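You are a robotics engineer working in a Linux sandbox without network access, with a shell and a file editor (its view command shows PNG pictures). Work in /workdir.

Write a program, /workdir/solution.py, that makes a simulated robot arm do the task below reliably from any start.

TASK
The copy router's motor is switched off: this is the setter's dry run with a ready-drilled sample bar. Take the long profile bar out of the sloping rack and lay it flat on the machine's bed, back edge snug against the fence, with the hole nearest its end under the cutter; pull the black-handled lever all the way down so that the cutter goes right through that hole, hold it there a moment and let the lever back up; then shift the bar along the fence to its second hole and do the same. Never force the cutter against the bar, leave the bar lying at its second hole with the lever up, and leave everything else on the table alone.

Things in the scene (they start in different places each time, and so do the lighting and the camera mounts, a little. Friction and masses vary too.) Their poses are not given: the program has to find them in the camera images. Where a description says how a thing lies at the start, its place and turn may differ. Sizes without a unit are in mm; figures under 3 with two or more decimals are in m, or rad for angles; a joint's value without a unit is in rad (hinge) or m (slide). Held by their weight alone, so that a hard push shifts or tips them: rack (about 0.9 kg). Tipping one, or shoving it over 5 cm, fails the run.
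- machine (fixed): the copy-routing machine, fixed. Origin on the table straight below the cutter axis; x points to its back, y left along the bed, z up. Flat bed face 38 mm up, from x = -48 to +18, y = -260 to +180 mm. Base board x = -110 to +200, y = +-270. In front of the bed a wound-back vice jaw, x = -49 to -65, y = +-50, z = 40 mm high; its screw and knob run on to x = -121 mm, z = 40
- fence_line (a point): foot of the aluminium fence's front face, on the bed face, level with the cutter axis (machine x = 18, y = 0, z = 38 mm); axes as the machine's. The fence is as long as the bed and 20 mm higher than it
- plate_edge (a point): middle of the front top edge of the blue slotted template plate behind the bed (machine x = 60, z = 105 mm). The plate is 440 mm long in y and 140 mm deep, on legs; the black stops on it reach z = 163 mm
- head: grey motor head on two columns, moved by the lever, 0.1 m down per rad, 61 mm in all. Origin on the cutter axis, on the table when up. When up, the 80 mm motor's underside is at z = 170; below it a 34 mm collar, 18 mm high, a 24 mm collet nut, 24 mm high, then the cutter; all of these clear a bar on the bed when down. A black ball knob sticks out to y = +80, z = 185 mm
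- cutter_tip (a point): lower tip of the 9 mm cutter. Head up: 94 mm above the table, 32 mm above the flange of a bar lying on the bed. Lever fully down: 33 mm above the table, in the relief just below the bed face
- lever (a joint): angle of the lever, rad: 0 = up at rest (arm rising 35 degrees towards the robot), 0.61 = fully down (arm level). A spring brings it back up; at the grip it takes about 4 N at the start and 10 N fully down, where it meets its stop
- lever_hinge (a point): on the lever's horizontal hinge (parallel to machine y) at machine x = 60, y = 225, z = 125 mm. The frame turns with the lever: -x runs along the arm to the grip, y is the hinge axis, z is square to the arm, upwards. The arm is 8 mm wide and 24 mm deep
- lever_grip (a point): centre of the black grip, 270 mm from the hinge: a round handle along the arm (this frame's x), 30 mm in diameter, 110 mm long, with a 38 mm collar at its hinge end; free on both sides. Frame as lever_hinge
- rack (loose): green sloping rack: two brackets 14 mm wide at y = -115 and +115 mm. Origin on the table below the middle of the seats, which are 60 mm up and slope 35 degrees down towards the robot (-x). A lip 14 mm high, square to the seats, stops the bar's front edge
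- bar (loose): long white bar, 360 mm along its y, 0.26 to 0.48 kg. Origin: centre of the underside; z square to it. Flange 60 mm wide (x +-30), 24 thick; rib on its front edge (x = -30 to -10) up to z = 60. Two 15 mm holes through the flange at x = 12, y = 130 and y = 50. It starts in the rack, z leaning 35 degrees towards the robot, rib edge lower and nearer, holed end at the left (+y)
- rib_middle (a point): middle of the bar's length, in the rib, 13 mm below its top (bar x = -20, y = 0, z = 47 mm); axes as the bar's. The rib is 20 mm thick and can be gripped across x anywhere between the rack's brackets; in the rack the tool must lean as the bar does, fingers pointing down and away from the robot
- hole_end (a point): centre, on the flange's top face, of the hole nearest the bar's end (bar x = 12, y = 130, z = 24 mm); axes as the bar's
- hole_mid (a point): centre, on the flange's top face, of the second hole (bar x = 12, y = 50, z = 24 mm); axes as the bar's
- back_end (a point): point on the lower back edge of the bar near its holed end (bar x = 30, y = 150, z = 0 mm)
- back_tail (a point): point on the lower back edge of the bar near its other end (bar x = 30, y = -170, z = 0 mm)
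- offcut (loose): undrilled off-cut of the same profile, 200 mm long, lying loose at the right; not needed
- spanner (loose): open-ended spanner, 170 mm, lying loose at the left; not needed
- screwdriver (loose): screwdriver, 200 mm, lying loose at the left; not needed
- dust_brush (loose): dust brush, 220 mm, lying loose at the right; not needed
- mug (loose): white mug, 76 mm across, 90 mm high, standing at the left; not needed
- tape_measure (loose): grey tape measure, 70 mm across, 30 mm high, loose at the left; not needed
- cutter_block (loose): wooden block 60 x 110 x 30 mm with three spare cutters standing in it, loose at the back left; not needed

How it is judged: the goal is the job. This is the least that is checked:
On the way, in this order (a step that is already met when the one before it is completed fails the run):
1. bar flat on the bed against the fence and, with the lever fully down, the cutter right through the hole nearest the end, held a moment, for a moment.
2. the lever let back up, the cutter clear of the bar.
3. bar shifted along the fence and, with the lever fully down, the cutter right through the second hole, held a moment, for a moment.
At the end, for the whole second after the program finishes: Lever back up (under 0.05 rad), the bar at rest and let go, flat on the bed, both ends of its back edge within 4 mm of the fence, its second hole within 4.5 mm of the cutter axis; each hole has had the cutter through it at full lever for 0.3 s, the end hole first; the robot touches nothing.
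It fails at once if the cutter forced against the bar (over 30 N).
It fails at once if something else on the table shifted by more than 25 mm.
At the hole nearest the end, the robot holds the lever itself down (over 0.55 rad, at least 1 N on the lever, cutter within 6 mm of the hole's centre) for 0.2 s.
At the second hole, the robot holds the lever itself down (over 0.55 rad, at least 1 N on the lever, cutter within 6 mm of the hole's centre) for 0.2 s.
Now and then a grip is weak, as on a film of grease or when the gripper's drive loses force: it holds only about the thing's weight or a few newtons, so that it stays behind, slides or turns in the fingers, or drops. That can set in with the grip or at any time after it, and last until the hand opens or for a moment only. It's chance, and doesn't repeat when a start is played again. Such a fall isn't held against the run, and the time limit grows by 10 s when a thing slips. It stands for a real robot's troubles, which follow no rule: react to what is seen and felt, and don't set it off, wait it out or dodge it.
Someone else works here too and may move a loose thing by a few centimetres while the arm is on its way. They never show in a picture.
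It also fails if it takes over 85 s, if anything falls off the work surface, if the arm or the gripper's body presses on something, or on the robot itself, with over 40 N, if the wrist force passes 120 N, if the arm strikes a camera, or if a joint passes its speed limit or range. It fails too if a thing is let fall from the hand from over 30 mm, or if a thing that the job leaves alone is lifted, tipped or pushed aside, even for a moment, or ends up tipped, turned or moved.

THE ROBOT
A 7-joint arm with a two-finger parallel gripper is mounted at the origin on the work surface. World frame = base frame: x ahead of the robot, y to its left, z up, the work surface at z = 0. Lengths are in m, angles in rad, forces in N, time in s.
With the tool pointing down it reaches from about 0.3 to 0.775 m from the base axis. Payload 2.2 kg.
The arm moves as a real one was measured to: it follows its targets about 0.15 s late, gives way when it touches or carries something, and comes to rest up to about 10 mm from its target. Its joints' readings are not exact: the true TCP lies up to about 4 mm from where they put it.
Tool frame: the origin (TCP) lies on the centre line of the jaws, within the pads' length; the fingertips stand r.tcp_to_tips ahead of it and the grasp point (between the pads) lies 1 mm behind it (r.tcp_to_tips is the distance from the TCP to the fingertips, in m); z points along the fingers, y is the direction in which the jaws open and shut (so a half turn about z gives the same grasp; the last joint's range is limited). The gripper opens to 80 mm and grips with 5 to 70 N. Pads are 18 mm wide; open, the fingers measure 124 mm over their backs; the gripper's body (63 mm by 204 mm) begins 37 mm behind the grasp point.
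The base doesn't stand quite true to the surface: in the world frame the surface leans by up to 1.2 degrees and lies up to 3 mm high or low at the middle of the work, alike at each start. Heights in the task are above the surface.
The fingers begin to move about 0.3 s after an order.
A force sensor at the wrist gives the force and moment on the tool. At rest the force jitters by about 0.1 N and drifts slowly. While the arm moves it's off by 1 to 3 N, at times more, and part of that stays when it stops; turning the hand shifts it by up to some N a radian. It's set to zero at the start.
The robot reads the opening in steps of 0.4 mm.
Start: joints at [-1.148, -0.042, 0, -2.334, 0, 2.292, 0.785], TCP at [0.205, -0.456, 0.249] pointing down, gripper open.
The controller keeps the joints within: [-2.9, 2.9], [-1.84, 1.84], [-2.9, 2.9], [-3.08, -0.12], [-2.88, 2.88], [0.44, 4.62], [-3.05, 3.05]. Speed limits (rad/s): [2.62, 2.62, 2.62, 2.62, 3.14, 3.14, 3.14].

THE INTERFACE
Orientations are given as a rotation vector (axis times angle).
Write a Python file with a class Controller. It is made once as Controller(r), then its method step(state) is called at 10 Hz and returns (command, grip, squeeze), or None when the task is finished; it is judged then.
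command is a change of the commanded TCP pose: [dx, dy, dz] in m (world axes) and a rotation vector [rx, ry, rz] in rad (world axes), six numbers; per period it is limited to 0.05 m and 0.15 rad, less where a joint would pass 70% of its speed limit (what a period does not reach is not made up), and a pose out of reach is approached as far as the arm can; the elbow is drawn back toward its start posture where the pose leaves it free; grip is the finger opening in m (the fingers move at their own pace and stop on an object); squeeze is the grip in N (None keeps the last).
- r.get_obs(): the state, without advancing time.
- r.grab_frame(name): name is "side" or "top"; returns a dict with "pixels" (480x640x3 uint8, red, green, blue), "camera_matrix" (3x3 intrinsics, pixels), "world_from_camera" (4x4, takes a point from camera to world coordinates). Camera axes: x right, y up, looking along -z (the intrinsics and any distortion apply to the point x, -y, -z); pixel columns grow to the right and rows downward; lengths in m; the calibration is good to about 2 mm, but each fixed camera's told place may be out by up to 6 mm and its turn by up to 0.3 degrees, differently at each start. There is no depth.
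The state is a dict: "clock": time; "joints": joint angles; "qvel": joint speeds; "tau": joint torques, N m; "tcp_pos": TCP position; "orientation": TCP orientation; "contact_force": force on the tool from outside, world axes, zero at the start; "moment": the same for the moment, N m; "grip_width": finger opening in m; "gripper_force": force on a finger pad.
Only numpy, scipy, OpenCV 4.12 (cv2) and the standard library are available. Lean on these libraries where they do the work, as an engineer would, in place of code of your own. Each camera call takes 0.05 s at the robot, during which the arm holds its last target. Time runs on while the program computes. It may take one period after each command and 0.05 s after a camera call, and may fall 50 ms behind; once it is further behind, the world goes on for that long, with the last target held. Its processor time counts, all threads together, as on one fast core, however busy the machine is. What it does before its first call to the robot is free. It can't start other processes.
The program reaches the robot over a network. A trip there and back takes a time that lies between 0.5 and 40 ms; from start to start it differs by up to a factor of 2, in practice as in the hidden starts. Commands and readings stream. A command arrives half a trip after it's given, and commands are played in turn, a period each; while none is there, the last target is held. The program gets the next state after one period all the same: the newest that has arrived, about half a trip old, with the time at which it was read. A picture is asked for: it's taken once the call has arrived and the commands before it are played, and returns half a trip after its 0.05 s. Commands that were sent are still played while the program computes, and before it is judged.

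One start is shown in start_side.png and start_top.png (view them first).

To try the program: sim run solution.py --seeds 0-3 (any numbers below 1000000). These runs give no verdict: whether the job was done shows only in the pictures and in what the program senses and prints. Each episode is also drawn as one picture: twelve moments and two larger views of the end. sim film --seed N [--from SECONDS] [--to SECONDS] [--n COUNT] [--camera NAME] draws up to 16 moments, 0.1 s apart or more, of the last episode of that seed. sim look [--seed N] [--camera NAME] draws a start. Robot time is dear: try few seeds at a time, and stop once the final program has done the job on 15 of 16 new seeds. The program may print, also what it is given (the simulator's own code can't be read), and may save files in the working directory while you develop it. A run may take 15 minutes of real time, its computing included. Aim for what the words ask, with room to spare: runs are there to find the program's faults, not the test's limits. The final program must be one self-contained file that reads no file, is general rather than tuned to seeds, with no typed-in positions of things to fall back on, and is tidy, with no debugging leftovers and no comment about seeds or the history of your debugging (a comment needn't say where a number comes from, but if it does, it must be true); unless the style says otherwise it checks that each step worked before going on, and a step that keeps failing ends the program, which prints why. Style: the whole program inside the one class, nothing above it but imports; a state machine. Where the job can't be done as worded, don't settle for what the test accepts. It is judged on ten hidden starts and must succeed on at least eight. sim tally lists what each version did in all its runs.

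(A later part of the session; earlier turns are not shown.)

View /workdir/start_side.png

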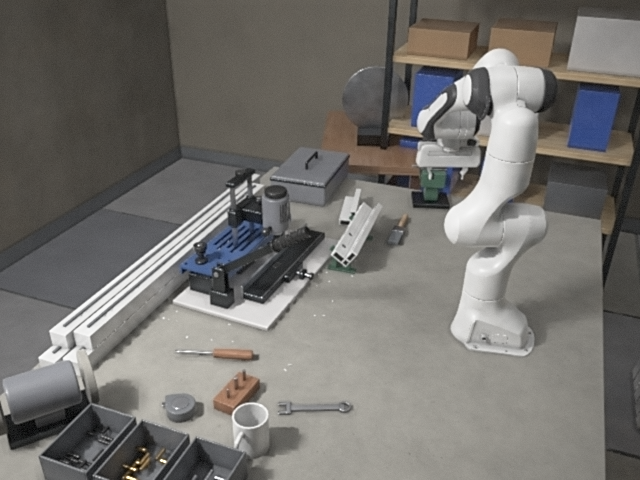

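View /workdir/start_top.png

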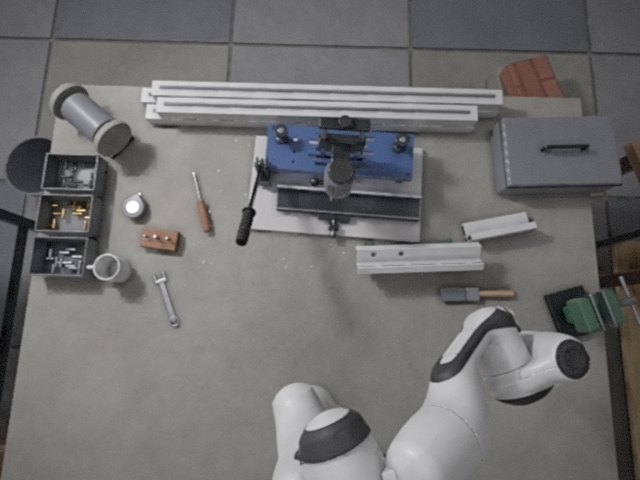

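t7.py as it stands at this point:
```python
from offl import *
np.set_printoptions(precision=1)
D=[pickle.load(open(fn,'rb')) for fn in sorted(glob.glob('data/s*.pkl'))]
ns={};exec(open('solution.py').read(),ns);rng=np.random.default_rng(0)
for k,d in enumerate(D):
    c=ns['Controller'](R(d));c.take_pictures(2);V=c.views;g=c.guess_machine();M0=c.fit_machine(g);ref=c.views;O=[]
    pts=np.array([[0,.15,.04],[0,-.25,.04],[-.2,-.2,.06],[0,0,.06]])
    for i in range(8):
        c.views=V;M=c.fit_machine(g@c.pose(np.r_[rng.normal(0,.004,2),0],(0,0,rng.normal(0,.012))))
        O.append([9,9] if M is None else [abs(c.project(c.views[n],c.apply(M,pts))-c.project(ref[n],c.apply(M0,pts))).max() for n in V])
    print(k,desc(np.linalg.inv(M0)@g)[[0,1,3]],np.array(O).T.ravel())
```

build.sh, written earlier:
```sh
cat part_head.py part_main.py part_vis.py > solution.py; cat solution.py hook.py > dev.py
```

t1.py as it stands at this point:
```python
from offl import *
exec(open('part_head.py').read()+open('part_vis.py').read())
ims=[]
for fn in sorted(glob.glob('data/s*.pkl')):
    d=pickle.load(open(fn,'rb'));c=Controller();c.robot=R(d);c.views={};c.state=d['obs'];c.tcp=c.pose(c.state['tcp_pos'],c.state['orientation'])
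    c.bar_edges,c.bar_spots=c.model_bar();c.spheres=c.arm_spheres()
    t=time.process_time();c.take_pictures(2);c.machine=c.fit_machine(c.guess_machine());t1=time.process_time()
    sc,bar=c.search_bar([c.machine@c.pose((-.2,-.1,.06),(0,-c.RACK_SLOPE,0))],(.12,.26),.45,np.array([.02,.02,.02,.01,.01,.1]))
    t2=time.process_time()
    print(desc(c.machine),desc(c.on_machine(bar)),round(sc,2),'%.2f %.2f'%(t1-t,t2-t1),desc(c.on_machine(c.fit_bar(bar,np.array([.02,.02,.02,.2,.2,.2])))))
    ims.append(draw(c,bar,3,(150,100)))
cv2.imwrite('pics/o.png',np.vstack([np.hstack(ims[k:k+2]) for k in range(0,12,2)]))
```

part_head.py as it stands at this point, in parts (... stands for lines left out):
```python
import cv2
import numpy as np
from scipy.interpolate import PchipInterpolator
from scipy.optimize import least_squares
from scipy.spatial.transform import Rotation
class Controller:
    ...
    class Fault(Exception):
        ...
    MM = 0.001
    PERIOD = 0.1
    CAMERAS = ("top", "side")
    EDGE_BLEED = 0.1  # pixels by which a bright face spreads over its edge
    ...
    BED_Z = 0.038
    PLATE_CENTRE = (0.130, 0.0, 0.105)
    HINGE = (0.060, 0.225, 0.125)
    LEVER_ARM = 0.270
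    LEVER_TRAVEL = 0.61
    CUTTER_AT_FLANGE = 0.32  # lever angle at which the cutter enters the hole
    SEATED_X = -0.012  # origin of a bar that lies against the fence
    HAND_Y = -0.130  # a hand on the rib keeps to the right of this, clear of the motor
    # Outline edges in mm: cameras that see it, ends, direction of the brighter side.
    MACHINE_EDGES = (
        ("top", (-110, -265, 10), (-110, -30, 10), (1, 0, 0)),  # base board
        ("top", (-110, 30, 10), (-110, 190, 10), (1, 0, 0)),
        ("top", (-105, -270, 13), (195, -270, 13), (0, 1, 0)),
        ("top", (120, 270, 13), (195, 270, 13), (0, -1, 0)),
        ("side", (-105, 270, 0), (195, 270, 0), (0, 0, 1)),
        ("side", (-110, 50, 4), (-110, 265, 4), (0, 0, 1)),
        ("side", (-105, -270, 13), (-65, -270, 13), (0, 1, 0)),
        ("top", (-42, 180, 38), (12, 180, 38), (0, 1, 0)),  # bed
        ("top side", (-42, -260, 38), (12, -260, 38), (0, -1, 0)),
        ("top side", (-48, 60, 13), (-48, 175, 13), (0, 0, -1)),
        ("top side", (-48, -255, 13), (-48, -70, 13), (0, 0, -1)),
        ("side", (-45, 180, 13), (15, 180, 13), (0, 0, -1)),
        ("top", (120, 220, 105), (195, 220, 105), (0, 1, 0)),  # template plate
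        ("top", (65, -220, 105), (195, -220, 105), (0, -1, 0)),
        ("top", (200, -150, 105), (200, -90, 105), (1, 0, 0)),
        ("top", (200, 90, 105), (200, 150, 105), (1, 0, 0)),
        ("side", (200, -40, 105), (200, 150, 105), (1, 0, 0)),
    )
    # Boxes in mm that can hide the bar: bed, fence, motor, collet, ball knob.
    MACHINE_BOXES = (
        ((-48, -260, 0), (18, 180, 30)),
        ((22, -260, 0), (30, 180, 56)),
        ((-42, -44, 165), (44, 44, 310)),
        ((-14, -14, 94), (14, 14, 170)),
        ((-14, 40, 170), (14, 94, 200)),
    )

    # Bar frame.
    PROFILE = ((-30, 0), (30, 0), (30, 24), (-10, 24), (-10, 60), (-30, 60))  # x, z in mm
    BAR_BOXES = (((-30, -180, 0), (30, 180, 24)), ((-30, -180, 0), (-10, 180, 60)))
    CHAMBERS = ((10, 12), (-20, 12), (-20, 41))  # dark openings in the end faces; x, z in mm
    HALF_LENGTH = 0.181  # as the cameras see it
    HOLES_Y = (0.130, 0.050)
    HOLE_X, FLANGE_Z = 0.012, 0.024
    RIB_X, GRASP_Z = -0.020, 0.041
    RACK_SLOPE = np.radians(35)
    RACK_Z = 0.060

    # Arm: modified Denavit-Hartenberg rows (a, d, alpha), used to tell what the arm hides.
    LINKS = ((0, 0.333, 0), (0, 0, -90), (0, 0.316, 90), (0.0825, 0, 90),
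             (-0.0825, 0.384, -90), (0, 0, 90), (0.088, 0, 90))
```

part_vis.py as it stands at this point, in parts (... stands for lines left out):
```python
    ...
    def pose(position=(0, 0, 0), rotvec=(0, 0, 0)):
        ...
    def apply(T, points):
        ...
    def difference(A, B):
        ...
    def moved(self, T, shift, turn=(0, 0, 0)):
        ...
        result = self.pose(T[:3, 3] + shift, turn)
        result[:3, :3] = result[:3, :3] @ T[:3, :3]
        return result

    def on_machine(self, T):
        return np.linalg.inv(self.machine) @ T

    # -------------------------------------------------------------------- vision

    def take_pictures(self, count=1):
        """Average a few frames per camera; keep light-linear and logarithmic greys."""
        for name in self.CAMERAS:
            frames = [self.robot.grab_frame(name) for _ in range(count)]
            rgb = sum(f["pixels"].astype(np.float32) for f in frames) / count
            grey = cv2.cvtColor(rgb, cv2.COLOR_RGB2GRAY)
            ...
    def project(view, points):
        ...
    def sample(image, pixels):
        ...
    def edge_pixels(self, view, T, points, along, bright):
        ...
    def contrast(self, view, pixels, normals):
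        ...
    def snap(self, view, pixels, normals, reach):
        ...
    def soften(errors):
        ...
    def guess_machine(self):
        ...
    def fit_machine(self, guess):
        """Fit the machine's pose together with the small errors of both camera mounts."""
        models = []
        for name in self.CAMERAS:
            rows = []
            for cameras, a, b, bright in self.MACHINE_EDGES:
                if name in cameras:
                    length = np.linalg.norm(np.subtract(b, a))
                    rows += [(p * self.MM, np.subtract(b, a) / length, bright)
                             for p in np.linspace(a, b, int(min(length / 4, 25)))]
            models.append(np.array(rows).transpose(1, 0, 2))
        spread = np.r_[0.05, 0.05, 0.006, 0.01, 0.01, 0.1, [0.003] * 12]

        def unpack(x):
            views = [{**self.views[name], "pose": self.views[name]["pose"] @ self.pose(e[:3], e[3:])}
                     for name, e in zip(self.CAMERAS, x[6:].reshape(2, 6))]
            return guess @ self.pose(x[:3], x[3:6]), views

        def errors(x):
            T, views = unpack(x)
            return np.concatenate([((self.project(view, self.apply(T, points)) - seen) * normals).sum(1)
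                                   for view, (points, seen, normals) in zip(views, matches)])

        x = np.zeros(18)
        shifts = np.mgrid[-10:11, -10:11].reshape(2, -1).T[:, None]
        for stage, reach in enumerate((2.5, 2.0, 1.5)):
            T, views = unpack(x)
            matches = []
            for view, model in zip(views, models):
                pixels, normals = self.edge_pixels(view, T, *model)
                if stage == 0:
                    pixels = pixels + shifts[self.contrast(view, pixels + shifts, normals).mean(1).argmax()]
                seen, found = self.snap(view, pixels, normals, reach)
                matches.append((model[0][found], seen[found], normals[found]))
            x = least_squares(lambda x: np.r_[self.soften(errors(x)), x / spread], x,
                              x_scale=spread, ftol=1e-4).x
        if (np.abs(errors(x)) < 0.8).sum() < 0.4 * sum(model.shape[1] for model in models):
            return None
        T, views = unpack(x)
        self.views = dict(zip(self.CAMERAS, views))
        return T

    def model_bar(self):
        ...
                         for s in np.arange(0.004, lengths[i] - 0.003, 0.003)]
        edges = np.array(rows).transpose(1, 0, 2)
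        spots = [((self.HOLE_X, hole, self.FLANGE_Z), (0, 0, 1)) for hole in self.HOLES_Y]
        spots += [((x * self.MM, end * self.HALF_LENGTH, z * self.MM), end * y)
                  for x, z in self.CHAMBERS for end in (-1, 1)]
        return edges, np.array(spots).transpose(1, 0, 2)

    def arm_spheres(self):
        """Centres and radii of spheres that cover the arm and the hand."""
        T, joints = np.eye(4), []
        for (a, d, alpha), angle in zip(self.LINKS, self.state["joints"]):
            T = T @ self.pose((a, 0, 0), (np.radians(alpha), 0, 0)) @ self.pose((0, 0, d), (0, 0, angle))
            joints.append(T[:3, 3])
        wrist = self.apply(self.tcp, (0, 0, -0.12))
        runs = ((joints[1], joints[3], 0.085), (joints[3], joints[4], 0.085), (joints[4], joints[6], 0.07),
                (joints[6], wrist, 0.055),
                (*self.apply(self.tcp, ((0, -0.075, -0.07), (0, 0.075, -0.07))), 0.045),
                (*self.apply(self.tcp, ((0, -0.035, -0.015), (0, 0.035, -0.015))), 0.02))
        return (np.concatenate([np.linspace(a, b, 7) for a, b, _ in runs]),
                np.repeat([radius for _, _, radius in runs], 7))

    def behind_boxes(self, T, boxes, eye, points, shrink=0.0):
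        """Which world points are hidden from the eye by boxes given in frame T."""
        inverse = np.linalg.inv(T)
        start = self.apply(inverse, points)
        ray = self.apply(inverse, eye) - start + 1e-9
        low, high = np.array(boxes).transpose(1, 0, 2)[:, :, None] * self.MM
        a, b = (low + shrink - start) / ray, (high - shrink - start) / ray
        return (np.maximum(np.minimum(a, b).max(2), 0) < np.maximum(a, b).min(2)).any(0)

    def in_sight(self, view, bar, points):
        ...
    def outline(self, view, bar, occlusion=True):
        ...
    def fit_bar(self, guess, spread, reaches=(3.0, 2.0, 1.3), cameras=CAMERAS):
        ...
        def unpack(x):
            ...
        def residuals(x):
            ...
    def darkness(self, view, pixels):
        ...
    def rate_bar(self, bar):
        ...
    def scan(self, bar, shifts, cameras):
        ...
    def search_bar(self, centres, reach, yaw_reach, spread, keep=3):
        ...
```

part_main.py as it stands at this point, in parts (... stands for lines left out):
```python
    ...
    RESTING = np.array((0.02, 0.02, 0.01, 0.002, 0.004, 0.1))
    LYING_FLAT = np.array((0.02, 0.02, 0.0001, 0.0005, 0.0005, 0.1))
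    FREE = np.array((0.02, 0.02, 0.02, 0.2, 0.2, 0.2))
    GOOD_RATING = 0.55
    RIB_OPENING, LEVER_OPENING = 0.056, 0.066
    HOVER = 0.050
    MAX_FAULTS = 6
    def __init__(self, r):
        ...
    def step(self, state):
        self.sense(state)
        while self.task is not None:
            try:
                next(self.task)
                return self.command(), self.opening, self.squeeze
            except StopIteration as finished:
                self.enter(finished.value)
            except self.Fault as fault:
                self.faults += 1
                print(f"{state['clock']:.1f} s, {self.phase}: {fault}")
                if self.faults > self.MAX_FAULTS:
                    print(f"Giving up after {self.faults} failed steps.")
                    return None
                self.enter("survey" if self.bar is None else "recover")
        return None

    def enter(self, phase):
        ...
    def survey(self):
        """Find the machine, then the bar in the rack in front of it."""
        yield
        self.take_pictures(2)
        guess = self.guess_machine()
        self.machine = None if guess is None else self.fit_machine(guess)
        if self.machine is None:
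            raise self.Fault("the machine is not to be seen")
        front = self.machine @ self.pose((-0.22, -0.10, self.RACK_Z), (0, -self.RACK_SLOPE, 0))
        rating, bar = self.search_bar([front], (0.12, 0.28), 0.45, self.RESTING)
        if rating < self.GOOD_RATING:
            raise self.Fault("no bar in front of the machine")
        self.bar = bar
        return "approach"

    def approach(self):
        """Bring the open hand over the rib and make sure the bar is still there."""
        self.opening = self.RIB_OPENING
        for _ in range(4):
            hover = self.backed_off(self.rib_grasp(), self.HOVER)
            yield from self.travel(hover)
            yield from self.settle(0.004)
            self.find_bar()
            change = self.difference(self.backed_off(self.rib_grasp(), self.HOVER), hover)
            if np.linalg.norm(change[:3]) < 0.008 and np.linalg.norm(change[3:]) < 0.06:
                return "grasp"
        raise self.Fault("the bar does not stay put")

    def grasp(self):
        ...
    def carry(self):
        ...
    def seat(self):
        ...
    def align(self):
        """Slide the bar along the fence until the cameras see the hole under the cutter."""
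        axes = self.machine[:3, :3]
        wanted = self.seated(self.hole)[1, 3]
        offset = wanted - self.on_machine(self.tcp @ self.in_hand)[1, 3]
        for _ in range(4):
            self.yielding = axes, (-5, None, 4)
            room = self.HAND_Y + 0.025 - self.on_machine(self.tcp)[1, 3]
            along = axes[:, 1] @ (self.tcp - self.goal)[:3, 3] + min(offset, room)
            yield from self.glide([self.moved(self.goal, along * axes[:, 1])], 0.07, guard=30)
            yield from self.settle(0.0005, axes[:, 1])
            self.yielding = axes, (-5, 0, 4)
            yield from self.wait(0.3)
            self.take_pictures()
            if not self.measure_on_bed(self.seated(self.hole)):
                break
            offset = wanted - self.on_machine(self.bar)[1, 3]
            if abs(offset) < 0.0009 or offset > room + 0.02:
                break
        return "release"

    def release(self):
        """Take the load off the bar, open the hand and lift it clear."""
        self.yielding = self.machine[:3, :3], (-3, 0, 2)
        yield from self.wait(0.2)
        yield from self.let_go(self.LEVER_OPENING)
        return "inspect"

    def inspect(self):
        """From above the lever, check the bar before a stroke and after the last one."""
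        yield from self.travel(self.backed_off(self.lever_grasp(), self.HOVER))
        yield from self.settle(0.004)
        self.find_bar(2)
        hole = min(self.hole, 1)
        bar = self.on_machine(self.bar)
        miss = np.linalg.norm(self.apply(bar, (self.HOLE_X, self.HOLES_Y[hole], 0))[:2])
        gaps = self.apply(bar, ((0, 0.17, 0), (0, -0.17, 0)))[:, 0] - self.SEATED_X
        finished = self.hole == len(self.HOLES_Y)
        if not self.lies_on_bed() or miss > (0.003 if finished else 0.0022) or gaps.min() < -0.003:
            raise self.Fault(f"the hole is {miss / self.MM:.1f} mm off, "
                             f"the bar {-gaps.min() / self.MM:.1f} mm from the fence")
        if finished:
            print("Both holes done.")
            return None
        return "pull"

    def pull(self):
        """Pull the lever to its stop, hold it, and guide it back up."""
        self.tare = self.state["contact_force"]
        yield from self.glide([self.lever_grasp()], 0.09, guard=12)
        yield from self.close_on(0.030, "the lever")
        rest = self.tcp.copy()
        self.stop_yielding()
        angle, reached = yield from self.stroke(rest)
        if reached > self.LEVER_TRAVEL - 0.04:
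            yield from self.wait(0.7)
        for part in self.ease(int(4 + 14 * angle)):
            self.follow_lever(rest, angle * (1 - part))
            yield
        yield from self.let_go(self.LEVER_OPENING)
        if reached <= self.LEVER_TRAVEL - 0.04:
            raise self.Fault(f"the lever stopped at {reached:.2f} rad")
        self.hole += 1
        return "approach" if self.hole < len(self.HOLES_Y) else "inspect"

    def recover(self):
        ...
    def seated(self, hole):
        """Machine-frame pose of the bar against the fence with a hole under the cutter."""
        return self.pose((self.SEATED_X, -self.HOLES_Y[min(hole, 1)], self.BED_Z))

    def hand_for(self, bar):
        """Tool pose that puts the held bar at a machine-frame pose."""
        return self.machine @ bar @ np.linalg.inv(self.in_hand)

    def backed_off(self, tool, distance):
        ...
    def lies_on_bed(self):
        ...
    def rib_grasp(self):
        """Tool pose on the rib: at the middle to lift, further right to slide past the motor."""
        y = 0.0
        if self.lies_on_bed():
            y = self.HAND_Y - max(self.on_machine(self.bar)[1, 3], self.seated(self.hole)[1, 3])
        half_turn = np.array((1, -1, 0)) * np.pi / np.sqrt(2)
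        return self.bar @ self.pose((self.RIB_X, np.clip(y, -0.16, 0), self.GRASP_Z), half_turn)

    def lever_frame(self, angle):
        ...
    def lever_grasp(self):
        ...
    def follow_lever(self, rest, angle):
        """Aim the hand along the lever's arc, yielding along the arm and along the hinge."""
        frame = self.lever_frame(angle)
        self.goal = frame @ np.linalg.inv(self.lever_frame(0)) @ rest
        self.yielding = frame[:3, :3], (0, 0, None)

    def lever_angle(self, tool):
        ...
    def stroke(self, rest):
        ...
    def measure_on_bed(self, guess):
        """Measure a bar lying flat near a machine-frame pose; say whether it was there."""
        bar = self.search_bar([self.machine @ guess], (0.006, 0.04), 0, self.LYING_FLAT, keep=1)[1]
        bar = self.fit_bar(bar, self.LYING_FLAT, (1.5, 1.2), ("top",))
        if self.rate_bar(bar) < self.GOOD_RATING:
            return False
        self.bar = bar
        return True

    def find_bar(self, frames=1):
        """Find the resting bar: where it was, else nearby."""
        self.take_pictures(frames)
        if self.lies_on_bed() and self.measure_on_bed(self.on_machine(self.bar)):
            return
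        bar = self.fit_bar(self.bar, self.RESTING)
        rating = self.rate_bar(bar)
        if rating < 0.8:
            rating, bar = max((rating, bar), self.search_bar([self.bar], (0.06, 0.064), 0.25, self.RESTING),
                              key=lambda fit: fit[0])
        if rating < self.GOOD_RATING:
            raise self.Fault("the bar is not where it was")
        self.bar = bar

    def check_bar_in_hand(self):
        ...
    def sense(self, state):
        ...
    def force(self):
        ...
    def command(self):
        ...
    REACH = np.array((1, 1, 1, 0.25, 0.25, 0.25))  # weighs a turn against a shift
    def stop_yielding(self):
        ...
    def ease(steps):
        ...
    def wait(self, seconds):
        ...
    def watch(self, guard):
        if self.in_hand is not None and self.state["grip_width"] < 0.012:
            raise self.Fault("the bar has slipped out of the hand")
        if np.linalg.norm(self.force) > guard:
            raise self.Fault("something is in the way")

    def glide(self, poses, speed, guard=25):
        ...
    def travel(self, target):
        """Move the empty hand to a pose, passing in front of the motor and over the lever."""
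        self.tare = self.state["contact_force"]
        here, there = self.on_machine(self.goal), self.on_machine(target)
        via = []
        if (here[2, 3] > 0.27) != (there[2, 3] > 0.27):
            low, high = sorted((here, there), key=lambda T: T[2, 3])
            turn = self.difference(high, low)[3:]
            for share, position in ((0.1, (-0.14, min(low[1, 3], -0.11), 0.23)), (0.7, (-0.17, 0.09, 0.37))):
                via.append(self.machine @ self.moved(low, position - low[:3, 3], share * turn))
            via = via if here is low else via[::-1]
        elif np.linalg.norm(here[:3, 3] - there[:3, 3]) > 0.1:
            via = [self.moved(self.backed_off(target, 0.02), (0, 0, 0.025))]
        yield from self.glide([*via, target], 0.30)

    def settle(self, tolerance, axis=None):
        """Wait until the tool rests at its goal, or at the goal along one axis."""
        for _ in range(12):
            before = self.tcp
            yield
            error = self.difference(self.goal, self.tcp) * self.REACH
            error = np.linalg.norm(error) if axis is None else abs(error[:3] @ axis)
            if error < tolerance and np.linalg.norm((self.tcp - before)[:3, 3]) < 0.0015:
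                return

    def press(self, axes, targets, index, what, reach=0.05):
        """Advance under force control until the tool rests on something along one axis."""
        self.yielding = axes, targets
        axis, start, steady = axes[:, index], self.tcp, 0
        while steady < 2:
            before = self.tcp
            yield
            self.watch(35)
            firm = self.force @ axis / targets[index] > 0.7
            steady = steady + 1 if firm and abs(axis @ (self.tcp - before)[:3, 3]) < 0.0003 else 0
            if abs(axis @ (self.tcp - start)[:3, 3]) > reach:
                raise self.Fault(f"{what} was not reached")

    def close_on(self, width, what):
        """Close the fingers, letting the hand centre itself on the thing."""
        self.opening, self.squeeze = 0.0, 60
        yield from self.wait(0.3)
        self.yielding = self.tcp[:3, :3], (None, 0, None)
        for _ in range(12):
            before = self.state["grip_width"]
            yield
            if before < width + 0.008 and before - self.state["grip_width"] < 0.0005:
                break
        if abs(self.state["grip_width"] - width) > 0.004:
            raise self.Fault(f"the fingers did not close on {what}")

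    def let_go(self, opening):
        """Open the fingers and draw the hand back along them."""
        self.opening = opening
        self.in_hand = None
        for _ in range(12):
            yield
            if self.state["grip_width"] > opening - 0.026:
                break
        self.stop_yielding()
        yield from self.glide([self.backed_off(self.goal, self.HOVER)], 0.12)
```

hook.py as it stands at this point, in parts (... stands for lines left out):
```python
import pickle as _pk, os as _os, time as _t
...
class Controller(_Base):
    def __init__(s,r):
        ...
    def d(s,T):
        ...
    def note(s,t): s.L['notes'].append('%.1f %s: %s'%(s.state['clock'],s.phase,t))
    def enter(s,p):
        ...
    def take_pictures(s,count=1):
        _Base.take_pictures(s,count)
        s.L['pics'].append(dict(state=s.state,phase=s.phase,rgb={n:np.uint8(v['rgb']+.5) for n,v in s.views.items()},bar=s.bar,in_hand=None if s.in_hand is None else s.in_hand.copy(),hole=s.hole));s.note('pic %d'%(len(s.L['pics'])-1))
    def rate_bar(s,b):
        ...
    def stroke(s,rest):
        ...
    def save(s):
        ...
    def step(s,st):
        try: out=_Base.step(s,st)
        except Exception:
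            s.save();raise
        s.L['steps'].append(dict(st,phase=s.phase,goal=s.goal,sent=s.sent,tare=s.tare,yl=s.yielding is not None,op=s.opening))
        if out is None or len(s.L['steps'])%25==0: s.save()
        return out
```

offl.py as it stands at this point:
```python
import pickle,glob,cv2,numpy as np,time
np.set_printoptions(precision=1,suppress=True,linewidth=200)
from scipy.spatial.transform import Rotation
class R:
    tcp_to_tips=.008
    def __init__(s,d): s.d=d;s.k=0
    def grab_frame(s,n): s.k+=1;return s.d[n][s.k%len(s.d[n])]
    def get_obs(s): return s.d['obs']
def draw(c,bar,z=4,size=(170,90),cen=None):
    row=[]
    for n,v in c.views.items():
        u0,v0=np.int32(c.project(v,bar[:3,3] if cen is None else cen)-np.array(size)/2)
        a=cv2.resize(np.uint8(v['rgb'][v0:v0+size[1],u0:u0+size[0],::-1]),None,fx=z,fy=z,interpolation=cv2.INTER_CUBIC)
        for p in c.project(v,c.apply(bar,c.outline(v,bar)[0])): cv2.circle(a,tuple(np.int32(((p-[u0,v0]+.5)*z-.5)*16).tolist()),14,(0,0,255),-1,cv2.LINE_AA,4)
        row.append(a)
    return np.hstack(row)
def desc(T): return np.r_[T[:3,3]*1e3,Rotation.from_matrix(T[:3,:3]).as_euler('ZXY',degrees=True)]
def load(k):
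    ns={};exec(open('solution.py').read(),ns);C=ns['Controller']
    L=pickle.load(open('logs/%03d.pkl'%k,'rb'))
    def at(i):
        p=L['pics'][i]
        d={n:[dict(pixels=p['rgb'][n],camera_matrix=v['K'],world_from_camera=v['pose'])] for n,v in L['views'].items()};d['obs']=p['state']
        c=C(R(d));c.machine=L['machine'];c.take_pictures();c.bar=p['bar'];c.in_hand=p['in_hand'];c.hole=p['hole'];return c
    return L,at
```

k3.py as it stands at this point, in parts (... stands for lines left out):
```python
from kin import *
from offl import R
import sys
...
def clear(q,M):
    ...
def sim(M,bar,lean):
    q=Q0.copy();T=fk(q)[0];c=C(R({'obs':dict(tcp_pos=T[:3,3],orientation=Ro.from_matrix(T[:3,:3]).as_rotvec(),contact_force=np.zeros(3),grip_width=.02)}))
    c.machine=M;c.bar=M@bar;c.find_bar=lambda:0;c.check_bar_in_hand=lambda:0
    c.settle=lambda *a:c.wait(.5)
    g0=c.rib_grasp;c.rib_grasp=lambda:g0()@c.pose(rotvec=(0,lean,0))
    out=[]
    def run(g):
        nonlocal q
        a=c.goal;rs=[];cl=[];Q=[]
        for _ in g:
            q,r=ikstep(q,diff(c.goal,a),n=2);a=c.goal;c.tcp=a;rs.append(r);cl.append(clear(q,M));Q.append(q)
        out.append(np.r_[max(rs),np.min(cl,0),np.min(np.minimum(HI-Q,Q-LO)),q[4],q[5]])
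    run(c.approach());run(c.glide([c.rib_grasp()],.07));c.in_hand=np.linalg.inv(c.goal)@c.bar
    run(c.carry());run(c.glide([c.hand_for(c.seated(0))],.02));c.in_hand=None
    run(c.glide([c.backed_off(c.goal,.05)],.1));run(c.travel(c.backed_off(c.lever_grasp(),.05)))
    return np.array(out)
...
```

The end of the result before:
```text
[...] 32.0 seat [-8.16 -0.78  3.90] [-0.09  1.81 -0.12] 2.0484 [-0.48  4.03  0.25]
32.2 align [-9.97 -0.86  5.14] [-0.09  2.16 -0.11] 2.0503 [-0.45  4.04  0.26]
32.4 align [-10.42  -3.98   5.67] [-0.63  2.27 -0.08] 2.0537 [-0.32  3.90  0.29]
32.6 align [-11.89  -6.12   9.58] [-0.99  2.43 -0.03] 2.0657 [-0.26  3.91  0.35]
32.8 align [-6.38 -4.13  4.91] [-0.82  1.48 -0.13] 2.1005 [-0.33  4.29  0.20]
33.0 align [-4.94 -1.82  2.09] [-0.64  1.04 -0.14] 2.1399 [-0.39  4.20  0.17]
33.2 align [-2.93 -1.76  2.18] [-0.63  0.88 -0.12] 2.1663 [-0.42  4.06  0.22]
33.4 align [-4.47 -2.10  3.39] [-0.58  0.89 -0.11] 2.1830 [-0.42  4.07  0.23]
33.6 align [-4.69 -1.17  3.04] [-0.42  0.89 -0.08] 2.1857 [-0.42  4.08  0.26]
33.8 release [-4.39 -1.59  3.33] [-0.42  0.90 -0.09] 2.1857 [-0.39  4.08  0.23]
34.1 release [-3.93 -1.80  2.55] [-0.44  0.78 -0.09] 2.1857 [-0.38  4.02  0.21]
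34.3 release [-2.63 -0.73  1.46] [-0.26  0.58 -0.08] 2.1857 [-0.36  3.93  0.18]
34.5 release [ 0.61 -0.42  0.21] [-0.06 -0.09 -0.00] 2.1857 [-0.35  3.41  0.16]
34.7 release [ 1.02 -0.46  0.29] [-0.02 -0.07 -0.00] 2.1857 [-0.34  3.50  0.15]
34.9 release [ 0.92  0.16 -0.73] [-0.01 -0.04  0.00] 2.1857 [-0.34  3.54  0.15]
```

```bash
cd /workdir; python3 - <<'E'
s=open('part_head.py').read()
a=s.index("    # Arm: modified")
s=s[:a]+'''    # Arm: modified Denavit-Hartenberg rows (a, d, alpha) and joint speed limits.
    LINKS = ((0, 0.333, 0), (0, 0, -90), (0, 0.316, 90), (0.0825, 0, 90),
             (-0.0825, 0.384, -90), (0, 0, 90), (0.088, 0, 90))
    JOINT_SPEEDS = np.array((2.62, 2.62, 2.62, 2.62, 3.14, 3.14, 3.14))
    FLANGE_TO_TCP = 0.211
    # Rows of spheres that cover the arm, in mm: link (7 is the tool), first and last centre, radius.
    ARM_SPHERES = (
        (2, (0, 0, -316), (82, 0, 0), 90),
        (3, (0, 0, 0), (-82, 130, 0), 80),
        (4, (0, 20, -220), (0, 95, -60), 55),
        (4, (0, 0, 0), (0, 82, 0), 60),
        (6, (0, 0, -35), (0, 0, 85), 53),
        (7, (0, -75, -70), (0, 75, -70), 42),
        (7, (0, -38, -15), (0, 38, -15), 20),
    )

'''
s=s.replace('''    # Boxes in mm that can hide the bar: bed, fence, motor, collet, ball knob.
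''','''    # Boxes in mm that can hide the bar: bed, motor, collet, ball knob, raised lever grip.
''').replace("        ((22, -260, 0), (30, 180, 56)),\n","").replace("(44, 44, 310)","(44, 44, 290)").replace('''        ((-14, 40, 170), (14, 94, 200)),
''','''        ((-14, 40, 170), (14, 94, 200)),
        ((-160, 210, 230), (-105, 240, 290)),
        ((-215, 210, 270), (-160, 240, 325)),
''')
s=s.replace("HAND_Y = -0.130  # a hand on the rib keeps to the right of this, clear of the motor","HAND_Y = -0.125  # a hand on the rib keeps to the right of this, clear of the motor")
s=s.replace("RIB_X, GRASP_Z = -0.020, 0.041","RIB_X, GRASP_Z = -0.020, 0.046")
open('part_head.py','w').write(s)
s=open('part_vis.py').read()
a=s.index("    def arm_spheres");b=s.index("    def behind_boxes")
s=s[:a]+'''    def arm_spheres(self):
        """Centres and radii of spheres that cover the arm and the hand."""
        frames = [*self.link_frames(self.state["joints"]), self.tcp]
        centres = [self.apply(frames[link], np.linspace(a, b, 6) * self.MM) for link, a, b, _ in self.ARM_SPHERES]
        return np.concatenate(centres), np.repeat([row[3] * self.MM for row in self.ARM_SPHERES], 6)

'''+s[b:]
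s=s.replace('''    # -------------------------------------------------------------------- vision
''','''    def link_frames(self, joints):
        frames = [np.eye(4)]
        for (a, d, alpha), angle in zip(self.LINKS, joints):
            twist = self.pose((a, 0, 0), (np.radians(alpha), 0, 0))
            frames.append(frames[-1] @ twist @ self.pose((0, 0, d), (0, 0, angle)))
        return np.array(frames[1:])

    def jacobian(self, joints):
        frames = self.link_frames(joints)
        axes, tcp = frames[:, :3, 2], self.apply(frames[-1], (0, 0, self.FLANGE_TO_TCP))
        return np.c_[np.cross(axes, tcp - frames[:, :3, 3]), axes].T

    # -------------------------------------------------------------------- vision
''')
s=s.replace('''        x = np.zeros(18)
        shifts = np.mgrid[-10:11, -10:11].reshape(2, -1).T[:, None]
''','''        def slide(view, T, model):
            """Best agreement over whole-pixel shifts of the model, and the shifted edge pixels."""
            pixels, normals = self.edge_pixels(view, T, *model)
            shifted = pixels + np.mgrid[-11:12, -11:12].reshape(2, -1).T[:, None]
            score = self.contrast(view, shifted, normals).mean(1)
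            return score.max(), shifted[score.argmax()]

        turned = [self.moved(guess, (0, 0, 0), (0, 0, yaw)) for yaw in np.linspace(-0.048, 0.048, 13)]
        guess = max(turned, key=lambda T: slide(self.views["top"], T, models[0])[0])
        x = np.zeros(18)
''').replace("pixels = pixels + shifts[self.contrast(view, pixels + shifts, normals).mean(1).argmax()]","pixels = slide(view, T, model)[1]")
open('part_vis.py','w').write(s)
E
cat > part_main.py <<'E'
    # How far a fitted bar pose may stray from its guess: x, y, z (m), then about x, y, z (rad).
    RESTING = np.array((0.02, 0.02, 0.01, 0.002, 0.004, 0.1))
    LYING_FLAT = np.array((0.02, 0.02, 0.0001, 0.0005, 0.0005, 0.1))
    FREE = np.array((0.02, 0.02, 0.02, 0.2, 0.2, 0.2))
    GOOD_RATING = 0.55

    # The tool leans along the rib: this keeps the forearm off the motor and the wrist bent.
    LEAN = 0.28
    PAD_HALF_WIDTH = 0.009
    OPENING, SQUEEZE = 0.060, 60
    HOVER = 0.050
    TURN_WEIGHT = np.array((1, 1, 1, 0.25, 0.25, 0.25))  # weighs a turn against a shift
    NUDGES = (0, 0, 0.002, -0.002)  # tried in turn along the fence when the cutter is blocked
    MAX_FAULTS = 6

    def __init__(self, r):
        self.bar_edges, self.bar_spots = self.model_bar()
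        self.robot = r
        self.views = {}
        self.sense(r.get_obs())
        self.machine = self.bar = None
        self.lost = False  # the bar is not where self.bar says
        self.in_hand = None  # the bar's pose in the tool frame while it is held
        self.holes_done = self.blocked = self.faults = 0

        self.goal = self.tcp  # where the tool should be
        self.past_goals = [self.goal] * 3
        self.yielding = None  # in contact: axes and a force target, or None, for each
        self.zero_force()
        self.opening, self.squeeze = self.OPENING, self.SQUEEZE

        self.states = {state.__name__: state for state in (
            self.survey, self.approach, self.grasp, self.carry, self.seat, self.align,
            self.release, self.inspect, self.pull, self.recover, self.search)}
        self.enter("survey")

    def step(self, state):
        self.sense(state)
        while self.task is not None:
            try:
                next(self.task)
                return self.command(), self.opening, self.squeeze
            except StopIteration as finished:
                self.enter(finished.value)
            except self.Fault as fault:
                self.faults += 1
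                print(f"{state['clock']:.1f} s, {self.phase}: {fault}")
                if self.faults > self.MAX_FAULTS:
                    print(f"Giving up after {self.faults} failed steps.")
                    return None
                self.enter("survey" if self.bar is None else "recover")
        return None

    def enter(self, phase):
        self.phase = phase
        self.task = self.states[phase]() if phase else None

    # -------------------------------------------------------------------- states

    def survey(self):
        """Find the machine, then the bar in the rack in front of it."""
        yield
        self.views = {}
        self.take_pictures(2)
        guess = self.guess_machine()
        self.machine = None if guess is None else self.fit_machine(guess)
        if self.machine is None:
            raise self.Fault("the machine is not to be seen")
        front = self.machine @ self.pose((-0.22, -0.10, self.RACK_Z), (0, -self.RACK_SLOPE, 0))
        rating, bar = self.search_bar([front], (0.12, 0.28), 0.45, self.RESTING)
        if rating < self.GOOD_RATING:
            raise self.Fault("no bar in front of the machine")
        self.bar = bar
        return "approach"

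    def approach(self):
        """Bring the open hand over the rib and make sure the bar is still there."""
        for _ in range(4):
            hover = self.backed_off(self.rib_grasp())
            yield from self.travel(hover)
            yield from self.settle(0.005)
            self.find_bar()
            change = self.difference(self.backed_off(self.rib_grasp()), hover)
            if np.linalg.norm(change * self.TURN_WEIGHT) < 0.012:
                return "grasp"
        raise self.Fault("the bar does not stay put")

    def grasp(self):
        """Go down over the rib and close on it; before a lift, feel for the flange first."""
        self.zero_force()
        target, up = self.rib_grasp(), self.bar[:3, 2]
        yield from self.glide([target], 0.09, guard=9)
        on_bed = self.lies_on_bed()
        if not on_bed:
            yield from self.touch(-up, 0.015, 3.5, 0.03, "the flange")
            tips = self.robot.tcp_to_tips * np.cos(self.LEAN) + self.PAD_HALF_WIDTH * np.sin(self.LEAN)
            self.shift_scene(up * (up @ (self.tcp - self.bar)[:3, 3] - tips - self.FLANGE_Z))
            target = self.rib_grasp()
            yield from self.glide([target], 0.06)
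        yield from self.close_on(0.020, self.bar[:3, :3], (0, None, None), "the rib")
        across = self.bar[:3, 0]
        if not on_bed:
            self.shift_scene(across * (across @ (self.tcp - target)[:3, 3]))
        self.in_hand = np.linalg.inv(self.rib_grasp()) @ self.bar
        self.in_hand[[0, 2], 3] = (np.linalg.inv(self.tcp) @ self.bar)[[0, 2], 3]
        return "seat" if on_bed else "carry"

    def carry(self):
        """Lift the bar, level it and lower it to the bed in front of the cutter."""
        self.stop_yielding()
        start = self.on_machine(self.goal @ self.in_hand)
        y = self.seated(0)[1, 3]
        height = max(start[2, 3] + 0.045, 0.085)
        lifted = self.moved(start, (0, 0, 0.022))
        level = self.pose((min(start[0, 3] + 0.025, -0.085), 0.7 * start[1, 3] + 0.3 * y, height),
                          self.difference(start, np.eye(4))[3:] * (0.2, 0.2, 0.5))
        over = self.pose((-0.065, y, height - 0.012))
        low = self.pose((-0.050, y, self.BED_Z + 0.012))
        yield from self.glide([self.hand_for(T) for T in (lifted, level, over)], 0.25, guard=18, stop=False)
        yield from self.glide([self.hand_for(low)], 0.09, guard=18)
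        return "seat"

    def seat(self):
        """Press the bar flat on the bed, then push it back against the fence."""
        axes = self.machine[:3, :3]
        if not self.yielding:
            yield from self.touch(-axes[:, 2], 0.02, 1, 0.04, "the bed")
        yield from self.press(axes, (None, None, 4), 2)
        square = self.hand_for(self.pose(self.on_machine(self.goal @ self.in_hand)[:3, 3]))
        if np.linalg.norm(self.difference(square, self.goal)[3:]) > 0.03:
            self.yielding = axes, (0, None, 4)
            yield from self.glide([square], 0.05)
            self.yielding = axes, (None, None, 4)
        yield from self.touch(axes[:, 0], 0.025, 7, 0.07, "the fence")
        yield from self.press(axes, (-10, None, 4), 0)
        error = (self.tcp @ self.in_hand - self.machine @ self.seated(0))[:3, 3] @ axes
        self.shift_scene(axes @ np.clip(error * (1, 0, 1), -0.004, 0.004))
        return "align"

    def align(self):
        """Slide the bar along the fence until the cameras see the hole under the cutter."""
        axes = self.machine[:3, :3]
        along, wanted = axes[:, 1], self.seated(self.holes_done)
        self.bar = self.tcp @ self.in_hand
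        for attempt in range(4):
            offset = wanted[1, 3] - self.on_machine(self.bar)[1, 3]
            room = self.HAND_Y + 0.01 - self.on_machine(self.tcp)[1, 3]
            if attempt and (abs(offset) < 0.0008 or offset > room + 0.001):
                break
            self.yielding = axes, (-6, None, 2)
            step = along @ (self.tcp - self.goal)[:3, 3] + min(offset, room)
            yield from self.glide([self.moved(self.goal, step * along)], 0.08, guard=30)
            yield from self.settle(0.0004, along)
            self.yielding = axes, (-6, 0, 2)
            self.take_pictures()
            if not self.measure_on_bed(wanted):
                self.bar = self.machine @ wanted
                break
        return "release"

    def release(self):
        """Take the load off the bar, open the hand and lift it clear."""
        self.yielding = self.machine[:3, :3], (-3, 0, 0)
        yield from self.wait(0.2)
        yield from self.let_go()
        offset = self.seated(self.holes_done)[1, 3] - self.on_machine(self.bar)[1, 3]
        return "inspect" if abs(offset) < 0.003 else "approach"

    def inspect(self):
        """From beside the lever, check the bar before each stroke and after the last one."""
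        yield from self.stand_clear()
        self.find_bar(2)
        finished = self.holes_done == len(self.HOLES_Y)
        bar, wanted = self.on_machine(self.bar), self.seated(self.holes_done)
        miss = abs(bar[1, 3] - wanted[1, 3])
        gap = self.SEATED_X - self.apply(bar, ((0, 0.17, 0), (0, -0.17, 0)))[:, 0].min()
        if not self.lies_on_bed() or miss > (0.003 if finished else 0.0017) or gap > 0.003:
            raise self.Fault(f"the bar is {miss / self.MM:.1f} mm off its place "
                             f"and {gap / self.MM:.1f} mm from the fence")
        if finished:
            print("Both holes done.")
            return None
        return "pull"

    def pull(self):
        """Pull the lever to its stop, hold it there and guide it back up."""
        self.zero_force()
        yield from self.glide([self.backed_off(self.lever_grasp()), self.lever_grasp()], 0.11, guard=12)
        yield from self.close_on(0.030, self.lever_frame(0)[:3, :3], (None, 0, None), "the lever")
        self.stop_yielding()
        rest = self.goal
        reached = yield from self.stroke(rest)
        if reached > self.LEVER_TRAVEL - 0.1:
            yield from self.press(self.lever_frame(self.LEVER_TRAVEL)[:3, :3], (0, 0, 16), 2)
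            yield from self.wait(0.6)
            reached = self.lever_angle(self.tcp) - self.lever_angle(rest)
        done = reached > self.LEVER_TRAVEL - 0.035 and self.state["grip_width"] > 0.008
        self.stop_yielding()
        for angle in reached - self.ease(reached / 0.6, 0.3) * 0.6:
            self.follow_lever(rest, angle)
            yield
        yield from self.settle(0.005, self.lever_frame(0)[:3, 2])
        yield from self.let_go()
        if not done:
            self.blocked += abs(reached - self.CUTTER_AT_FLANGE) < 0.04
            raise self.Fault(f"the lever stopped at {reached:.2f} rad")
        self.holes_done, self.blocked = self.holes_done + 1, 0
        return "approach" if self.holes_done < len(self.HOLES_Y) else "inspect"

    def recover(self):
        """Put down whatever is held, free the hand and choose where to go on."""
        self.stop_yielding()
        if self.in_hand is not None:
            self.bar = self.tcp @ self.in_hand
            self.lost = not self.lies_on_bed()
            if self.lost and self.state["grip_width"] > 0.012:
                self.in_hand = None
                yield from self.touch(-self.machine[:3, 2], 0.04, 3, 0.15, "a support")
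        if self.on_machine(self.tcp)[2, 3] > 0.2 and self.opening:
            return "search" if self.lost else "approach"
        yield from self.let_go()
        return "search" if self.lost else "approach"

    def search(self):
        """Stand clear and look for the bar in any attitude."""
        yield from self.stand_clear()
        self.take_pictures(2)
        return None

    # ---------------------------------------------------------- parts of the job

    def seated(self, hole):
        """Machine-frame pose of the bar against the fence with a hole under the cutter."""
        y = self.NUDGES[self.blocked % len(self.NUDGES)] - self.HOLES_Y[min(hole, 1)]
        return self.pose((self.SEATED_X, y, self.BED_Z))

    def hand_for(self, bar):
        """Tool pose that puts the held bar at a machine-frame pose."""
        return self.machine @ bar @ np.linalg.inv(self.in_hand)

    def backed_off(self, tool):
        return tool @ self.pose((0, 0, -self.HOVER))

    def shift_scene(self, shift):
        """Move everything seen, cameras included, to where the arm has felt it to be."""
        self.machine, self.bar = self.moved(self.machine, shift), self.moved(self.bar, shift)
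        for view in self.views.values():
            view["pose"] = self.moved(view["pose"], shift)

    def lies_on_bed(self):
        bar = self.on_machine(self.bar)
        return bar[2, 2] > 0.99 and abs(bar[2, 3] - self.BED_Z) < 0.007 and bar[0, 3] > -0.06

    def rib_grasp(self):
        """Tool pose on the rib: at the middle to lift, further right to slide past the motor."""
        y = 0.0
        if self.lies_on_bed():
            y = self.HAND_Y - 0.02 - max(self.on_machine(self.bar)[1, 3], self.seated(self.holes_done)[1, 3])
        half_turn = np.array((1, -1, 0)) * np.pi / np.sqrt(2)
        return (self.bar @ self.pose((self.RIB_X, np.clip(y, -0.16, 0), self.GRASP_Z), (self.LEAN, 0, 0))
                @ self.pose(rotvec=half_turn))

    def stand_clear(self):
        """Wait above and to the left of the lever's grip, where the arm hides none of the bed."""
        yield from self.travel(self.backed_off(self.lever_grasp()) @ self.pose((0, -0.035, -0.015)))
        yield from self.settle(0.008)

    def lever_frame(self, angle):
        return self.machine @ self.pose(self.HINGE, (0, self.LEVER_TRAVEL - angle, 0))

    def lever_grasp(self):
        return self.lever_frame(0) @ self.pose((-self.LEVER_ARM, 0, -0.003), (np.pi, 0, 0))

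    def lever_angle(self, tool):
        x, _, z = self.apply(np.linalg.inv(self.lever_frame(0)), tool[:3, 3])
        return np.arctan2(-z, -x)

    def follow_lever(self, rest, angle):
        """Aim the hand along the lever's arc, yielding along the arm and along the hinge."""
        frame = self.lever_frame(angle)
        self.goal = frame @ np.linalg.inv(self.lever_frame(0)) @ rest
        self.yielding = frame[:3, :3], (0, 0, None)

    def stroke(self, rest):
        """Pull until the lever resists, creeping where the cutter enters; return the angle reached."""
        angle, speed, surplus = 0.0, 0.0, []
        while True:
            reached = self.lever_angle(self.tcp) - self.lever_angle(rest)
            spring = 4 + 6 * reached / self.LEVER_TRAVEL
            surplus.append(self.lever_frame(reached)[:3, 2] @ self.force - spring)
            rise = surplus[-1] - np.percentile(surplus[-12:], 70)
            resists = reached > 0.2 and rise > (3 if speed < 0.012 else 6) or surplus[-1] > 9
            if resists or self.state["grip_width"] < 0.008 or angle > self.LEVER_TRAVEL + 0.15:
                return reached
            if reached < self.CUTTER_AT_FLANGE + 0.025:
                limit = max(0.35 * (self.CUTTER_AT_FLANGE - 0.018 - angle), 0.004)
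            else:
                limit = max(0.35 * (self.LEVER_TRAVEL - 0.01 - angle), 0.007)
            speed = min(speed + 0.012, limit, 0.05)
            angle += speed
            self.follow_lever(rest, angle)
            yield

    def measure_on_bed(self, guess):
        """Measure a bar lying flat near a machine-frame pose; say whether it was there."""
        bar = self.search_bar([self.machine @ guess], (0, 0.08), 0, self.LYING_FLAT, keep=1)[1]
        bar = self.fit_bar(bar, self.LYING_FLAT, (1.5, 1.2), ("top",))
        if self.rate_bar(bar) < self.GOOD_RATING:
            return False
        self.bar = bar
        return True

    def find_bar(self, frames=1):
        """Find the resting bar: where it was, else nearby."""
        self.take_pictures(frames)
        if self.lies_on_bed() and self.measure_on_bed(self.pose((self.SEATED_X, self.on_machine(self.bar)[1, 3], self.BED_Z))):
            return
        bar = self.fit_bar(self.bar, self.RESTING)
        rating = self.rate_bar(bar)
        if rating < 0.8:
            rating, bar = max((rating, bar), self.search_bar([self.bar], (0.06, 0.064), 0.25, self.RESTING),
                              key=lambda fit: fit[0])
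        self.lost = rating < self.GOOD_RATING
        if self.lost:
            raise self.Fault("the bar is not where it was")
        self.bar = bar

    # -------------------------------------------------------------------- motion

    def sense(self, state):
        self.state = state
        self.tcp = self.pose(state["tcp_pos"], state["orientation"])

    def zero_force(self):
        self.tare = self.state["contact_force"], self.state["moment"]

    @property
    def force(self):
        return self.state["contact_force"] - self.tare[0]

    @property
    def moment(self):
        """Moment on the tool about the TCP."""
        return self.state["moment"] - self.tare[1] - self.FLANGE_TO_TCP * np.cross(self.tcp[:3, 2], self.force)

    def command(self):
        """The goal's step plus a share of the position error, or of the force error in contact."""
        error = np.mean([self.difference(goal, self.tcp) for goal in self.past_goals[:2]], axis=0)
        speed = np.linalg.norm(self.difference(self.past_goals[2], self.past_goals[0]) * self.TURN_WEIGHT) / 2
        trim = 0.27 * np.clip(1.5 - speed / 0.006, 0, 1) * error
        if self.yielding:
            axes, targets = self.yielding
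            trim[3:] = axes[:, 2] * np.clip(0.008 * self.moment @ axes[:, 2], -0.008, 0.008)
            for axis, target in zip(axes.T, targets):
                if target is not None:
                    give = np.clip(0.00025 * (self.force @ axis - target), -0.002, 0.002)
                    trim[:3] += (give - trim[:3] @ axis) * axis
        command = self.difference(self.goal, self.past_goals[2]) + trim
        self.past_goals = self.past_goals[1:] + [self.goal]
        return command

    def stop_yielding(self):
        """Go back to position control from where the tool is."""
        self.yielding = None
        self.goal = self.tcp
        self.past_goals = [self.goal] * 3

    def ease(self, duration, ramp):
        """Progress, once per period, through a move of this duration at full speed, with ramps added."""
        steps = int((duration + ramp) / self.PERIOD) + 1
        t = (np.arange(steps) + 0.5) * self.PERIOD
        speed = np.minimum(np.minimum(t, steps * self.PERIOD - t), ramp)
        return duration * np.cumsum(speed) / speed.sum()

    def wait(self, seconds):
        for _ in range(round(seconds / self.PERIOD)):
            yield

    def watch(self, guard):
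        if self.in_hand is not None and self.state["grip_width"] < 0.012:
            raise self.Fault("the bar has slipped out of the hand")
        if np.linalg.norm(self.force) > guard:
            raise self.Fault("something is in the way")

    def glide(self, poses, speed, guard=25, stop=True):
        """Move smoothly through the poses, slower where a joint would turn too fast."""
        start = self.goal
        knots = np.array([self.difference(T, start) for T in (start, *poses)])
        lengths = np.linalg.norm(np.diff(knots, axis=0) * self.TURN_WEIGHT, axis=1) + 1e-6
        path = PchipInterpolator(np.r_[0, np.cumsum(lengths)], knots)
        stations = np.linspace(0, lengths.sum(), int(lengths.sum() / 0.012) + 2)
        joints, times = self.state["joints"], [0.0]
        for stride in np.diff(path(stations), axis=0):
            turn = np.linalg.pinv(self.jacobian(joints)) @ stride
            joints = joints + turn
            times.append(times[-1] + max(stations[1] / speed, np.max(np.abs(turn) / self.JOINT_SPEEDS) / 0.55))
        for point in path(np.interp(self.ease(times[-1], 0.2 + 0.6 * speed), times, stations)):
            self.goal = self.moved(start, point[:3], point[3:])
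            yield
            self.watch(guard)

    def travel(self, target):
        """Move the empty hand to a pose, passing in front of the motor and over the lever."""
        self.zero_force()
        here, there = self.on_machine(self.goal), self.on_machine(target)
        via = []
        if (here[2, 3] > 0.27) != (there[2, 3] > 0.27):
            low, high = sorted((here, there), key=lambda T: T[2, 3])
            turn = self.difference(high, low)[3:]
            front = min(low[0, 3], -0.14), min(low[1, 3], -0.11), 0.23
            for share, position in ((0.15, front), (0.7, (-0.17, 0.09, 0.37))):
                via.append(self.machine @ self.moved(low, position - low[:3, 3], share * turn))
            via = via if here is low else via[::-1]
        elif there[2, 3] < 0.27 and np.linalg.norm(here[:3, 3] - there[:3, 3]) > 0.1:
            via = [self.moved(target, (0, 0, 0.035))]
        yield from self.glide([*via, target], 0.38 if via else 0.15)

    def settle(self, tolerance, axis=None):
        """Wait until the tool rests at its goal, or at the goal along one axis."""
        for _ in range(12):
            before = self.tcp
            yield
            error = self.difference(self.goal, self.tcp) * self.TURN_WEIGHT
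            error = np.linalg.norm(error) if axis is None else abs(error[:3] @ axis)
            if error < tolerance and np.linalg.norm((self.tcp - before)[:3, 3]) < tolerance / 2:
                return

    def touch(self, direction, speed, force, reach, what):
        """Creep in a direction until something pushes back."""
        for _ in range(int(reach / speed / self.PERIOD)):
            if -self.force @ direction > force:
                return
            self.goal = self.moved(self.goal, direction * speed * self.PERIOD)
            yield
            self.watch(35)
        raise self.Fault(f"{what} was not reached")

    def press(self, axes, targets, index):
        """Yield to the force targets until the tool rests firmly along one of the axes."""
        self.yielding = axes, targets
        axis, steady = axes[:, index], 0
        for _ in range(30):
            before = self.tcp
            yield
            self.watch(35)
            firm = self.force @ axis / targets[index] > 0.75
            steady = steady + 1 if firm and abs(axis @ (self.tcp - before)[:3, 3]) < 0.0003 else 0
            if steady == 2:
                return
        raise self.Fault("nothing firm to press against")

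    def close_on(self, width, axes, targets, what):
        """Close the fingers, letting the hand centre itself on the thing."""
        self.opening = 0.0
        yield from self.wait(0.4)
        self.yielding = axes, targets
        for _ in range(12):
            before = self.state["grip_width"]
            yield
            if before < width + 0.008 and before - self.state["grip_width"] < 0.0005:
                break
        if abs(self.state["grip_width"] - width) > 0.003:
            raise self.Fault(f"the fingers did not close on {what}")

    def let_go(self):
        """Open the fingers and draw the hand back along them."""
        self.opening, self.in_hand = self.OPENING, None
        for _ in range(12):
            yield
            if self.state["grip_width"] > self.OPENING - 0.02:
                break
        self.stop_yielding()
        self.zero_force()
        yield from self.glide([self.backed_off(self.goal)], 0.15)

E
sed -i "s/goal=s.goal,sent=s.sent,tare=s.tare,/goal=s.goal,tare=s.tare[0],M=s.machine,mom=s.moment,/; s/hole=s.hole))/hole=s.holes_done,machine=s.machine,views={n:{k:v[k] for k in ('K','pose')} for n,v in s.views.items()}))/" hook.py
cat >> hook.py <<'E'
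    def shift_scene(s,d):
        _Base.shift_scene(s,d);s.note('shift %s'%(d*1e3).round(1))
E
sed -i "s/in L\['views'\].items()/in p['views'].items()/; s/c.machine=L\['machine'\]/c.machine=p['machine']/; s/c.hole=p/c.holes_done=p/" offl.py
sed -i "s/        f=lambda/        M=s['M'] if s['M'] is not None else M;f=lambda/; s/'|w %.1f/'m%5.2f'%s['mom'][2],'|w %.1f/" lg.py
sh build.sh; python3 t7.py
sed -i 's/c.find_bar=lambda:0;/c.find_bar=lambda:0;c.watch=lambda g:0;c.state["joints"]=q;/; s/g0=c.rib_grasp;.*//; s/a=c.goal;c.tcp=a;/a=c.goal;c.tcp=a;c.state["joints"]=q;/; s/,grip_width=.02/,moment=np.zeros(3),grip_width=.02/; s/c.backed_off(c.goal,.05)/c.backed_off(c.goal)/; s/run(c.travel(.*$/run(c.stand_clear());run(c.travel(c.backed_off(c.lever_grasp())));c.bar=M@c.seated(0);c.holes_done=1;run(c.approach())/; s/q\[4\],q\[5\]\]/q[4],len(rs)]/; s/l\[2\]-.29,/l[2]-.285,/' k3.py; python3 k3.py "(0,)"
```

```text
0 [-1.2 -0.2  1.1] [0.  0.  0.  0.  0.  0.  0.  0.  0.  0.  0.1 0.1 0.  0.  0.1 0. ]
1 [-4.8 -2.9  0.6] [0.  0.3 0.4 0.  0.  0.  0.3 0.  0.1 2.3 2.4 0.1 0.  0.  2.4 0. ]
2 [-5.5  1.4  0.6] [0. 0. 0. 0. 0. 0. 0. 0. 0. 0. 0. 0. 0. 0. 0. 0.]
3 [-6.3  5.8 -0.3] [0.1 0.1 0.  0.  0.  0.  0.  0.  0.  0.  0.1 0.1 0.  0.  0.  0. ]
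4 [-9.4 -4.   1.2] [0. 0. 0. 0. 0. 0. 0. 0. 0. 0. 0. 0. 0. 0. 0. 0.]
5 [-7.8 -5.5  1.3] [0.  0.  0.  0.  0.  0.  0.  0.  0.1 0.1 0.1 0.  0.1 0.1 0.  0. ]
6 [-7.   0.5  1. ] [0. 0. 0. 0. 0. 0. 0. 0. 0. 0. 0. 0. 0. 0. 0. 0.]
7 [-7.9  2.9 -0. ] [0.2 0.  0.  0.  0.  0.  0.  0.  1.  0.  0.  0.  0.1 0.1 0.1 0. ]
8 [-4.1  5.6  0.3] [0.  0.  0.  0.  0.  0.  0.  0.  0.  0.  0.  0.  0.  0.1 0.  0. ]
9 [-2.8 -4.5  0.7] [0.  0.  0.  0.  0.  0.  0.  0.  0.  0.1 0.1 0.1 0.1 0.  0.1 0.1]
10 [-18.5  -1.    0. ] [0.  0.  0.  0.  0.  0.  0.  0.  0.1 0.1 0.1 0.1 0.  0.  0.1 0.1]
11 [-5.9 -1.1  0.3] [0.  0.  0.  0.1 0.  0.1 0.1 0.  0.  0.  0.  0.1 0.  0.  0.  0. ]
lean 0 (ratio, motor, base, limit, q5, q6)
[[ 0.58  0.17  0.09  0.13  1.10 19.00  0.83  2.12 23.00  0.69]
 [ 0.09  0.14  0.11  0.25  1.20 10.00  0.16  2.28 10.00  0.12]
 [ 0.73  0.03  0.13  0.33  0.24 23.00  0.80  0.39 30.00  0.77]
 [ 0.04  0.01  0.23  0.90  0.21 23.00  0.04  0.33 23.00  0.04]
 [ 0.08  0.01  0.25  1.00  0.21  8.00  0.10  0.31  8.00  0.08]
 [ 0.45  0.05  0.21  0.71  0.04 29.00  0.83  0.15 30.00  0.52]
 [ 0.14  0.13  0.28  0.71  0.04  6.00  0.49  0.17  6.00  0.22]
 [ 0.43  0.09  0.22  0.83  0.27 30.00  0.70  0.40 30.00  0.48]]
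```

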